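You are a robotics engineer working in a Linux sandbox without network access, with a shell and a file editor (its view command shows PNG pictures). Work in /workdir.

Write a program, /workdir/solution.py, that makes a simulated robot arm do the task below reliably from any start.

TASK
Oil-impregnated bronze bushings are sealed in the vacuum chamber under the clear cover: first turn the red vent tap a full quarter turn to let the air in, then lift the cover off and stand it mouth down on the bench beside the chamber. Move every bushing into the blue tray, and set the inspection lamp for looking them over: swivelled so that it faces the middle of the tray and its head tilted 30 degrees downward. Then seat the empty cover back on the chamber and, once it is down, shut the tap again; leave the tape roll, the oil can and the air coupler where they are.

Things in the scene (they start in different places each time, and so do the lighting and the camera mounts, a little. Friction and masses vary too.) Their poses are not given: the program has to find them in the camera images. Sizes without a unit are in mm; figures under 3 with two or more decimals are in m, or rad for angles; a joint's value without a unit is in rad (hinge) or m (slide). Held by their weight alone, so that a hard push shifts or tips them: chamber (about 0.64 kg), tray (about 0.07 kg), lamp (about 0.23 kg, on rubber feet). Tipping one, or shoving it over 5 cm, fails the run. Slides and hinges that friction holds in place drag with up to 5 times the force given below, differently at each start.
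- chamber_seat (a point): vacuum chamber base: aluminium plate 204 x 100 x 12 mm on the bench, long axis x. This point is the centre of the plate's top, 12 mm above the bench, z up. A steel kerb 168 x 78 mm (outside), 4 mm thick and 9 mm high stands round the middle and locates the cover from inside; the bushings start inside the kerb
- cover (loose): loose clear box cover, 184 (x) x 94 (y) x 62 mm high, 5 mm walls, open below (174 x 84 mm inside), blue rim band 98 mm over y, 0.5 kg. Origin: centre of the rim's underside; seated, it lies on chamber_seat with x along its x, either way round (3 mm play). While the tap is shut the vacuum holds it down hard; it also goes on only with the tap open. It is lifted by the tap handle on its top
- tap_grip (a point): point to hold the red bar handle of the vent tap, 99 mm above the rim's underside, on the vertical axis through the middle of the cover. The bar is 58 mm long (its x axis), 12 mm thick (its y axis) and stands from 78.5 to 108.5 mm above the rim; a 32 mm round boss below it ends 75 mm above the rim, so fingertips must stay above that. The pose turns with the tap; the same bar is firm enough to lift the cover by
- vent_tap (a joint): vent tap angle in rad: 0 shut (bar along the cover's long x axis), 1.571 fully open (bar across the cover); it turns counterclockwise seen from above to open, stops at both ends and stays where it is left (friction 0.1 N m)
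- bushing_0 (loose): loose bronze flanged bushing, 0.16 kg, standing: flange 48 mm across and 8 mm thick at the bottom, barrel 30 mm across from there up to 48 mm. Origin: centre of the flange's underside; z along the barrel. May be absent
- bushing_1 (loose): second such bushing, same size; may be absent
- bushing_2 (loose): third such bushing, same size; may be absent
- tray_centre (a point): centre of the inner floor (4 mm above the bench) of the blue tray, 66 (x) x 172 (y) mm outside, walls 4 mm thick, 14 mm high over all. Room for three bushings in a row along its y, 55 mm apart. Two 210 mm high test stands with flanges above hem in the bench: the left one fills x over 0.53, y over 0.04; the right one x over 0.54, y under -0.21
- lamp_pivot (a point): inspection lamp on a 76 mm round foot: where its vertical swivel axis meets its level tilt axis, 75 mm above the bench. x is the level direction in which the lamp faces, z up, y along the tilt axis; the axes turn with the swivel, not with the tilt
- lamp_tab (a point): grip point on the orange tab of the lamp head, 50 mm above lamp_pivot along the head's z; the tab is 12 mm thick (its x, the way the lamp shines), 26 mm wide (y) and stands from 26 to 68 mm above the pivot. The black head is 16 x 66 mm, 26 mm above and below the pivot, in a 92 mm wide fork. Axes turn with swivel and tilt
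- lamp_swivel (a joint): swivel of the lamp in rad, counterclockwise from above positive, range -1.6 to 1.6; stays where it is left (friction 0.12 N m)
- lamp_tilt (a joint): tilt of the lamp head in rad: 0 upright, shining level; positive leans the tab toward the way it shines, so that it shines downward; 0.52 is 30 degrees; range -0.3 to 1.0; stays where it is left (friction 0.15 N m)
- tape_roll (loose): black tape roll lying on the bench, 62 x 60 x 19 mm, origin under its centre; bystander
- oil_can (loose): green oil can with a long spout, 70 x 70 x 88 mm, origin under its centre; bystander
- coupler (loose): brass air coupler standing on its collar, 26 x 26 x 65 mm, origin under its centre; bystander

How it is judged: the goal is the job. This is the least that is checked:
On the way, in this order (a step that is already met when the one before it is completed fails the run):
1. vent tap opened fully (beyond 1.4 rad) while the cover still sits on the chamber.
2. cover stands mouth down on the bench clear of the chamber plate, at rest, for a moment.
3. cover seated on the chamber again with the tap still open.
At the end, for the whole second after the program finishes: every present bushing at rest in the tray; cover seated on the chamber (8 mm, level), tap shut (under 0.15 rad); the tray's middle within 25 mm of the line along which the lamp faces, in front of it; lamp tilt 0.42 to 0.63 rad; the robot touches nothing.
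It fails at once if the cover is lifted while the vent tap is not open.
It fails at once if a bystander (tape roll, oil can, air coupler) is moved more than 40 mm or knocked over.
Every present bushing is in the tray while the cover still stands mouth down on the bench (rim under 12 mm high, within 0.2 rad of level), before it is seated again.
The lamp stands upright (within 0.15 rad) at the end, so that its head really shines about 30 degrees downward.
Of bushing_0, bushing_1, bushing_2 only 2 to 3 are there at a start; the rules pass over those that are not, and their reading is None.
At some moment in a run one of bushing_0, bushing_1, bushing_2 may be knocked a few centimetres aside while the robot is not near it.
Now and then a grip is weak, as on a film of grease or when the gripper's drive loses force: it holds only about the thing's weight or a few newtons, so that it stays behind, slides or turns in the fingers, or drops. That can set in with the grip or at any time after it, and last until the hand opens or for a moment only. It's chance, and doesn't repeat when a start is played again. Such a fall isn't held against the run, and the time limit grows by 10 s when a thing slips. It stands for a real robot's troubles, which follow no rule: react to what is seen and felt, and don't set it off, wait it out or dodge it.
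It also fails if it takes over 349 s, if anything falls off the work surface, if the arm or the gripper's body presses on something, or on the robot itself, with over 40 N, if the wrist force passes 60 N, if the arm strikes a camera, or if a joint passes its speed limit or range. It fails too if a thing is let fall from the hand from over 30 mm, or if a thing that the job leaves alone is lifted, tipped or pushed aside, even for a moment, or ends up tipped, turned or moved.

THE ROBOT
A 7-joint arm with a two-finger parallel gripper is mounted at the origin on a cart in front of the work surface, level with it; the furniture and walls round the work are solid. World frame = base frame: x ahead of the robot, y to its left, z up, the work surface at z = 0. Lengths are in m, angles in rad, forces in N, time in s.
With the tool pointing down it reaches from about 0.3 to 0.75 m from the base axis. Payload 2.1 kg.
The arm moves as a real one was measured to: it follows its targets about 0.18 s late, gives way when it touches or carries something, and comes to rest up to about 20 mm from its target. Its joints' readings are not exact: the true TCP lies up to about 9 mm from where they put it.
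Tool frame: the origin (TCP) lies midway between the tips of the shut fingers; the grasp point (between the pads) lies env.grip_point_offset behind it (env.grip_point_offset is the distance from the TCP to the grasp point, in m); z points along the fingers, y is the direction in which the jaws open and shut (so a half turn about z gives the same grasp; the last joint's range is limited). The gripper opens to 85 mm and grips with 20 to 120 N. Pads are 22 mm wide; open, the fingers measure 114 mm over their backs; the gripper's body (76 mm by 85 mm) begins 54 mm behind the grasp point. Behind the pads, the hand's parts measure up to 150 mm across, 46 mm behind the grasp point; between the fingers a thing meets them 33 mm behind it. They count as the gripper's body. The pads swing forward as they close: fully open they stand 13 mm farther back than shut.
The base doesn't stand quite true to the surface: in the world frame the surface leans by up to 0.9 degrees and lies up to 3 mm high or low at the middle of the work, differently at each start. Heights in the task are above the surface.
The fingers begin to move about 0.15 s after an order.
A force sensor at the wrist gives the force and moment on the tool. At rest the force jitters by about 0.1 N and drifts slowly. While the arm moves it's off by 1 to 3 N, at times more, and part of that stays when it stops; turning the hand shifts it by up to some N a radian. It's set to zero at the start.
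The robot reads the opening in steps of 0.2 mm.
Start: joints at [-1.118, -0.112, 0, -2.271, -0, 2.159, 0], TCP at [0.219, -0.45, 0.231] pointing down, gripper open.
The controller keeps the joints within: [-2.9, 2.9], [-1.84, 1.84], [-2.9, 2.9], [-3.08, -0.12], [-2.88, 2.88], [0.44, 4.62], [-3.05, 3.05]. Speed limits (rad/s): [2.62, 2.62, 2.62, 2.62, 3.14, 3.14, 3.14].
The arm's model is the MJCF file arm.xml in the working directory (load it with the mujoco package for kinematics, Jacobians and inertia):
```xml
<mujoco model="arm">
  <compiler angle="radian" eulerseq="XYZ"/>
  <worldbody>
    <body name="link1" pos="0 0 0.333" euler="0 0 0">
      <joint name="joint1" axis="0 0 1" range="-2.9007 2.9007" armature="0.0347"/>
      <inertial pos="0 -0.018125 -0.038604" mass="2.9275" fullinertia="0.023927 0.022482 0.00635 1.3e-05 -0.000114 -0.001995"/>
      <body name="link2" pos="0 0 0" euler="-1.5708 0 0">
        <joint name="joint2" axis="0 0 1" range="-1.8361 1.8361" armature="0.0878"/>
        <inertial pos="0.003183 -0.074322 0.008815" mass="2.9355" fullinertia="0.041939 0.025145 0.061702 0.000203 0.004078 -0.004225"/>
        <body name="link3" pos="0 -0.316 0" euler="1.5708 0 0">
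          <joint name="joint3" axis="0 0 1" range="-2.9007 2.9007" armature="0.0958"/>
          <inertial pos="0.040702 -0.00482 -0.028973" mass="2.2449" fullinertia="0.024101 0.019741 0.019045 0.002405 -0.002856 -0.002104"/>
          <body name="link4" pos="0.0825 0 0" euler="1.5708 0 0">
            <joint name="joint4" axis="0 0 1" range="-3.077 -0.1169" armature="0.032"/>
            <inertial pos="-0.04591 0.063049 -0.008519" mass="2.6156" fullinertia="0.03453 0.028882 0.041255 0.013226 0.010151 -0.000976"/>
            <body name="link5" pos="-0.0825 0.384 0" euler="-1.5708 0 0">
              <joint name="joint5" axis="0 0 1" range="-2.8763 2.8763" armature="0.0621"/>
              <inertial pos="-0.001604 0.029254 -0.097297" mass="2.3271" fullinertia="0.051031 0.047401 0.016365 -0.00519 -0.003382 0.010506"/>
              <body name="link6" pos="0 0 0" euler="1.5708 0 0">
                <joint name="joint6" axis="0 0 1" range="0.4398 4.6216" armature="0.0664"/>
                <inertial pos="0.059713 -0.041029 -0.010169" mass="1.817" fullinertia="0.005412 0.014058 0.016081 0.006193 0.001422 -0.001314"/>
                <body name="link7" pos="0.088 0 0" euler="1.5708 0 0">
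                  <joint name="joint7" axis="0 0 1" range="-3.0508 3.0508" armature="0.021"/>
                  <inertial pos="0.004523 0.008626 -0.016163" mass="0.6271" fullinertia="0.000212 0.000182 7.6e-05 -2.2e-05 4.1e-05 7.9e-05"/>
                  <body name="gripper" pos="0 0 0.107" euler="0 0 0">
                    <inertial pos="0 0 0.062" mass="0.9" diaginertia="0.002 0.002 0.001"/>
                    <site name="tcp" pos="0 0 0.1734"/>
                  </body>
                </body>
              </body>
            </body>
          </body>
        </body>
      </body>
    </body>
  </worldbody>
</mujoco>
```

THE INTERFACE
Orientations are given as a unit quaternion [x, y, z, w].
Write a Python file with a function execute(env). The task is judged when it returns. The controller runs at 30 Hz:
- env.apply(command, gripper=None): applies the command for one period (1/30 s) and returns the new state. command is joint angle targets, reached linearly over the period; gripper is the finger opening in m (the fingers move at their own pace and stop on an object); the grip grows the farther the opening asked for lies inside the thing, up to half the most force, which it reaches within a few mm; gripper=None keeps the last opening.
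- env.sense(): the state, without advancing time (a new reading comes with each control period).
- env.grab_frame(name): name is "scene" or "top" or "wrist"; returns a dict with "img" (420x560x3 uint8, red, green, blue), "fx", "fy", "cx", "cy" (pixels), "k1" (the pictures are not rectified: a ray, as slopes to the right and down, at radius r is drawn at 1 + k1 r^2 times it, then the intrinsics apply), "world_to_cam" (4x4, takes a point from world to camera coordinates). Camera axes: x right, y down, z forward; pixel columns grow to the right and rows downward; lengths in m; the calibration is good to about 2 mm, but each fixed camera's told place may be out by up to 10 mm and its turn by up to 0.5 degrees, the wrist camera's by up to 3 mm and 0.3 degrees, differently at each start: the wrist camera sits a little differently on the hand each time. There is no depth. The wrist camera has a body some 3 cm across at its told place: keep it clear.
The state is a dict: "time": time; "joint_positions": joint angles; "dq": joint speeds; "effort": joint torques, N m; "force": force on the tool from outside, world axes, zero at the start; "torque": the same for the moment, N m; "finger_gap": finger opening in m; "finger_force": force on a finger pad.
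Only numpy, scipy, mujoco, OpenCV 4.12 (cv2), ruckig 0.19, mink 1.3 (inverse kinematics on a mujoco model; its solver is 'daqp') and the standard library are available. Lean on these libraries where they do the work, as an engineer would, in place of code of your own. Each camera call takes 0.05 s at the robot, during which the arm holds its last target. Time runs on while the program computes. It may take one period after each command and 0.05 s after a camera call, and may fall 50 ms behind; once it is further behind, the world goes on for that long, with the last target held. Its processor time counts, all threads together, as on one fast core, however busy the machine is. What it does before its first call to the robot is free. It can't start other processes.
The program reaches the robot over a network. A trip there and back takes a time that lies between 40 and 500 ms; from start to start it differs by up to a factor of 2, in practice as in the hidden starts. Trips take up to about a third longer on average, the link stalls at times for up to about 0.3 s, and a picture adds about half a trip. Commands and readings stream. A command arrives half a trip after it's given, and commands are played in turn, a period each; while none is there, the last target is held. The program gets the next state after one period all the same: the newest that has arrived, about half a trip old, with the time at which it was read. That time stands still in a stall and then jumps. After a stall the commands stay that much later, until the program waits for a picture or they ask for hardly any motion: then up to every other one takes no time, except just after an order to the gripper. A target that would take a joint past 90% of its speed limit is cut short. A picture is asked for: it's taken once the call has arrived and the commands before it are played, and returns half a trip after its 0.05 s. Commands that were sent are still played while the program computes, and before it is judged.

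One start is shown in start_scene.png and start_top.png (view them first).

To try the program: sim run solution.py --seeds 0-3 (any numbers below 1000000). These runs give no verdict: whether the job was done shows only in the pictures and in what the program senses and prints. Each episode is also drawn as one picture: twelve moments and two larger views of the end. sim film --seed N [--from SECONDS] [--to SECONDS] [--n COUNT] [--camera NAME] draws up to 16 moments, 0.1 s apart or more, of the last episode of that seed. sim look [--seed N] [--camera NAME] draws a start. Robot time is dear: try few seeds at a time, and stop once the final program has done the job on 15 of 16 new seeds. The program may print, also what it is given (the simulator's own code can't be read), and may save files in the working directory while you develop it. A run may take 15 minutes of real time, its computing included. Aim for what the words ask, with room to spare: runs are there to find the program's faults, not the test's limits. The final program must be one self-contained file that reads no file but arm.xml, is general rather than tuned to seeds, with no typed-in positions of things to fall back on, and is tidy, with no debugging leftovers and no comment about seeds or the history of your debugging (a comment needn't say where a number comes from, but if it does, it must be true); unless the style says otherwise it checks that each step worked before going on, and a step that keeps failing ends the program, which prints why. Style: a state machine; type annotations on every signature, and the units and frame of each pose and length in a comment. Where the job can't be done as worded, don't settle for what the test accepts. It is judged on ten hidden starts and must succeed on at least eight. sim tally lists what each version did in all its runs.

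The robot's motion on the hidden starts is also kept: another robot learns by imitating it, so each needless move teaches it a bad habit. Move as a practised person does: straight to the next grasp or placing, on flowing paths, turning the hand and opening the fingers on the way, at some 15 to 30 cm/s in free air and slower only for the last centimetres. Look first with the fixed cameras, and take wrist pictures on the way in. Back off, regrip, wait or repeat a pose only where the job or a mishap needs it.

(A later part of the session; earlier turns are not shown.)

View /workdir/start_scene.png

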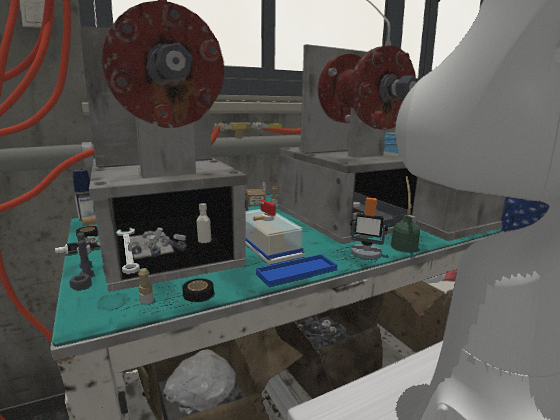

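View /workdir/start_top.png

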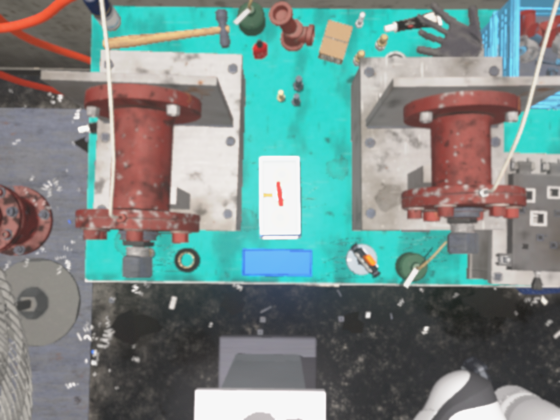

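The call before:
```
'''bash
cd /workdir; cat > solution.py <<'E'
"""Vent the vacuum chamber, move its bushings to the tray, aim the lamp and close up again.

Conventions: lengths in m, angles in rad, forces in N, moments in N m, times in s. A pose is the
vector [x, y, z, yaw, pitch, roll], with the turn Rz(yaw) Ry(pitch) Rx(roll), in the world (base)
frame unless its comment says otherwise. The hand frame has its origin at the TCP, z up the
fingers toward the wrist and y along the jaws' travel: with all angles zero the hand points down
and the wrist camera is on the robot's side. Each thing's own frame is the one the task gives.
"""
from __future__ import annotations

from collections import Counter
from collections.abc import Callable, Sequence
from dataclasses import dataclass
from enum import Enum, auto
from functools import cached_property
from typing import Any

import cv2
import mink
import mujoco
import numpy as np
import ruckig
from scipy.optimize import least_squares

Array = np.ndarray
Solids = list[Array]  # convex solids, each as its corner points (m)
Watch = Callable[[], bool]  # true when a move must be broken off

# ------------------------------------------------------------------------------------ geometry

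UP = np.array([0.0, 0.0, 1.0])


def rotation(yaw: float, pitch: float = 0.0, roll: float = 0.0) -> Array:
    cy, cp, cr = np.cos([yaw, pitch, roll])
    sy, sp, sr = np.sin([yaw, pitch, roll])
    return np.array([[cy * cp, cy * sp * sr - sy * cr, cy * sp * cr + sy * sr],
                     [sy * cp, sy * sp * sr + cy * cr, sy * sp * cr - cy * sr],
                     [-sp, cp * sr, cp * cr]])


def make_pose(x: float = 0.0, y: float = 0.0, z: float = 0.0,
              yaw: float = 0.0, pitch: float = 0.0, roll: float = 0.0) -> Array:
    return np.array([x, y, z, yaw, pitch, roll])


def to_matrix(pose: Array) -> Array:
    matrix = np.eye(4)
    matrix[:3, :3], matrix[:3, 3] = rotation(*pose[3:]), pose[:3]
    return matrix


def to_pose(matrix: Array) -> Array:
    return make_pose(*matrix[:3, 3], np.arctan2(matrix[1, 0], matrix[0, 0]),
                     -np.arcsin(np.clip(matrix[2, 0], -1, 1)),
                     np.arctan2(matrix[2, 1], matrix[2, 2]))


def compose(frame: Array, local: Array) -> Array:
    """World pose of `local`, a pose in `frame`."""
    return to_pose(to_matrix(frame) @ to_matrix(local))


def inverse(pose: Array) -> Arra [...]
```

```text
[0.519  0.299  0.012  1.5513] [ 0.4563 -0.0219  0.      0.0261] [ 0.4644 -0.2396  0.075   2.7369] 0.053
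[0.5342 0.2839 0.012  1.57  ] [ 0.4694 -0.0521  0.     -0.0213] [ 0.476  -0.2279  0.075   2.5727] 0.054
[ 0.6322 -0.0436  0.012  -0.0294] [ 0.4737 -0.0442  0.      0.049 ] [ 0.4719 -0.2321  0.075   2.054 ] 0.048
[0.5236 0.2794 0.012  1.5579] [ 0.4611 -0.0799  0.      0.0085] [ 0.4676 -0.2444  0.075   2.4436] 0.048
[0.5298 0.1795 0.012  1.5475] [ 0.4654 -0.0839  0.      0.036 ] [ 0.466  -0.2314  0.075   2.2969] 0.041
[0.5137 0.187  0.012  1.5347] [ 0.4568 -0.0765  0.     -0.0062] [ 0.4583 -0.2203  0.075   2.2664] 0.043
[ 0.5263  0.1846  0.012  -1.5458] [ 0.4615 -0.0656  0.      0.022 ] [ 0.4649 -0.2366  0.075   2.4366] 0.042
[0.5223 0.2815 0.012  1.5566] [ 0.4675 -0.0866  0.      0.0123] [ 0.4698 -0.2316  0.075   2.4263] 0.04
[0.5306 0.176  0.012  1.5407] [ 0.4614 -0.0923  0.     -0.03  ] [ 0.4677 -0.245   0.075   2.3102] 0.038
[ 0.6598 -0.0401  0.012   0.1184] [ 0.4771 -0.03    0.      0.0448] [ 0.4786 -0.2334  0.075   2.1174] 0.04
[ 0.5207  0.2861  0.012  -1.5604] [ 0.4515 -0.0638  0.      0.011 ] [ 0.4537 -0.2334  0.075   2.1984] 0.04
[0.5261 0.1853 0.012  1.5402] [ 0.4619 -0.0301  0.     -0.0305] [ 0.4666 -0.2368  0.075   2.338 ] 0.038
[0.5311 0.1934 0.012  1.5505] [ 0.4751 -0.0535  0.      0.0555] [ 0.4706 -0.2325  0.075   2.0316] 0.033
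[0.532  0.2952 0.012  1.5099] [ 0.4668 -0.032   0.      0.0469] [ 0.4649 -0.2195  0.075   2.4373] 0.037
[0.5307 0.3022 0.012  1.5506] [ 0.4621 -0.0562  0.     -0.0562] [ 0.4596 -0.2191  0.075   2.074 ] 0.046
[ 0.6409 -0.0296  0.012   0.1059] [ 0.462  -0.0305  0.      0.0403] [ 0.4629 -0.2349  0.075   2.4362] 0.039
[-1.3792  0.3589 -0.2286] [-1.   0.1 -0.4] 0.025981426239013672
[-1.0386  0.3667 -0.7065] [-1.   0.1 -0.4] 0.017218351364135742
[-2.496   2.4569 -0.0715] [-2.1  2.7  0.5] 0.03053450584411621
[-1.9371  2.5103 -1.2268] [-2.1  2.7  0.5] 0.02379631996154785
[-3.7275  0.0335  0.6985] [-3.   0.2  2. ] 0.02143263816833496
[-3.3152  0.0585  0.2932] [-3.   0.2  2. ] 0.021903276443481445
[-0.893   0.5137  2.7715] [0.2 0.5 2.9] 0.021285057067871094
[-0.3399  0.4321  2.5576] [0.2 0.5 2.9] 0.024343252182006836
```

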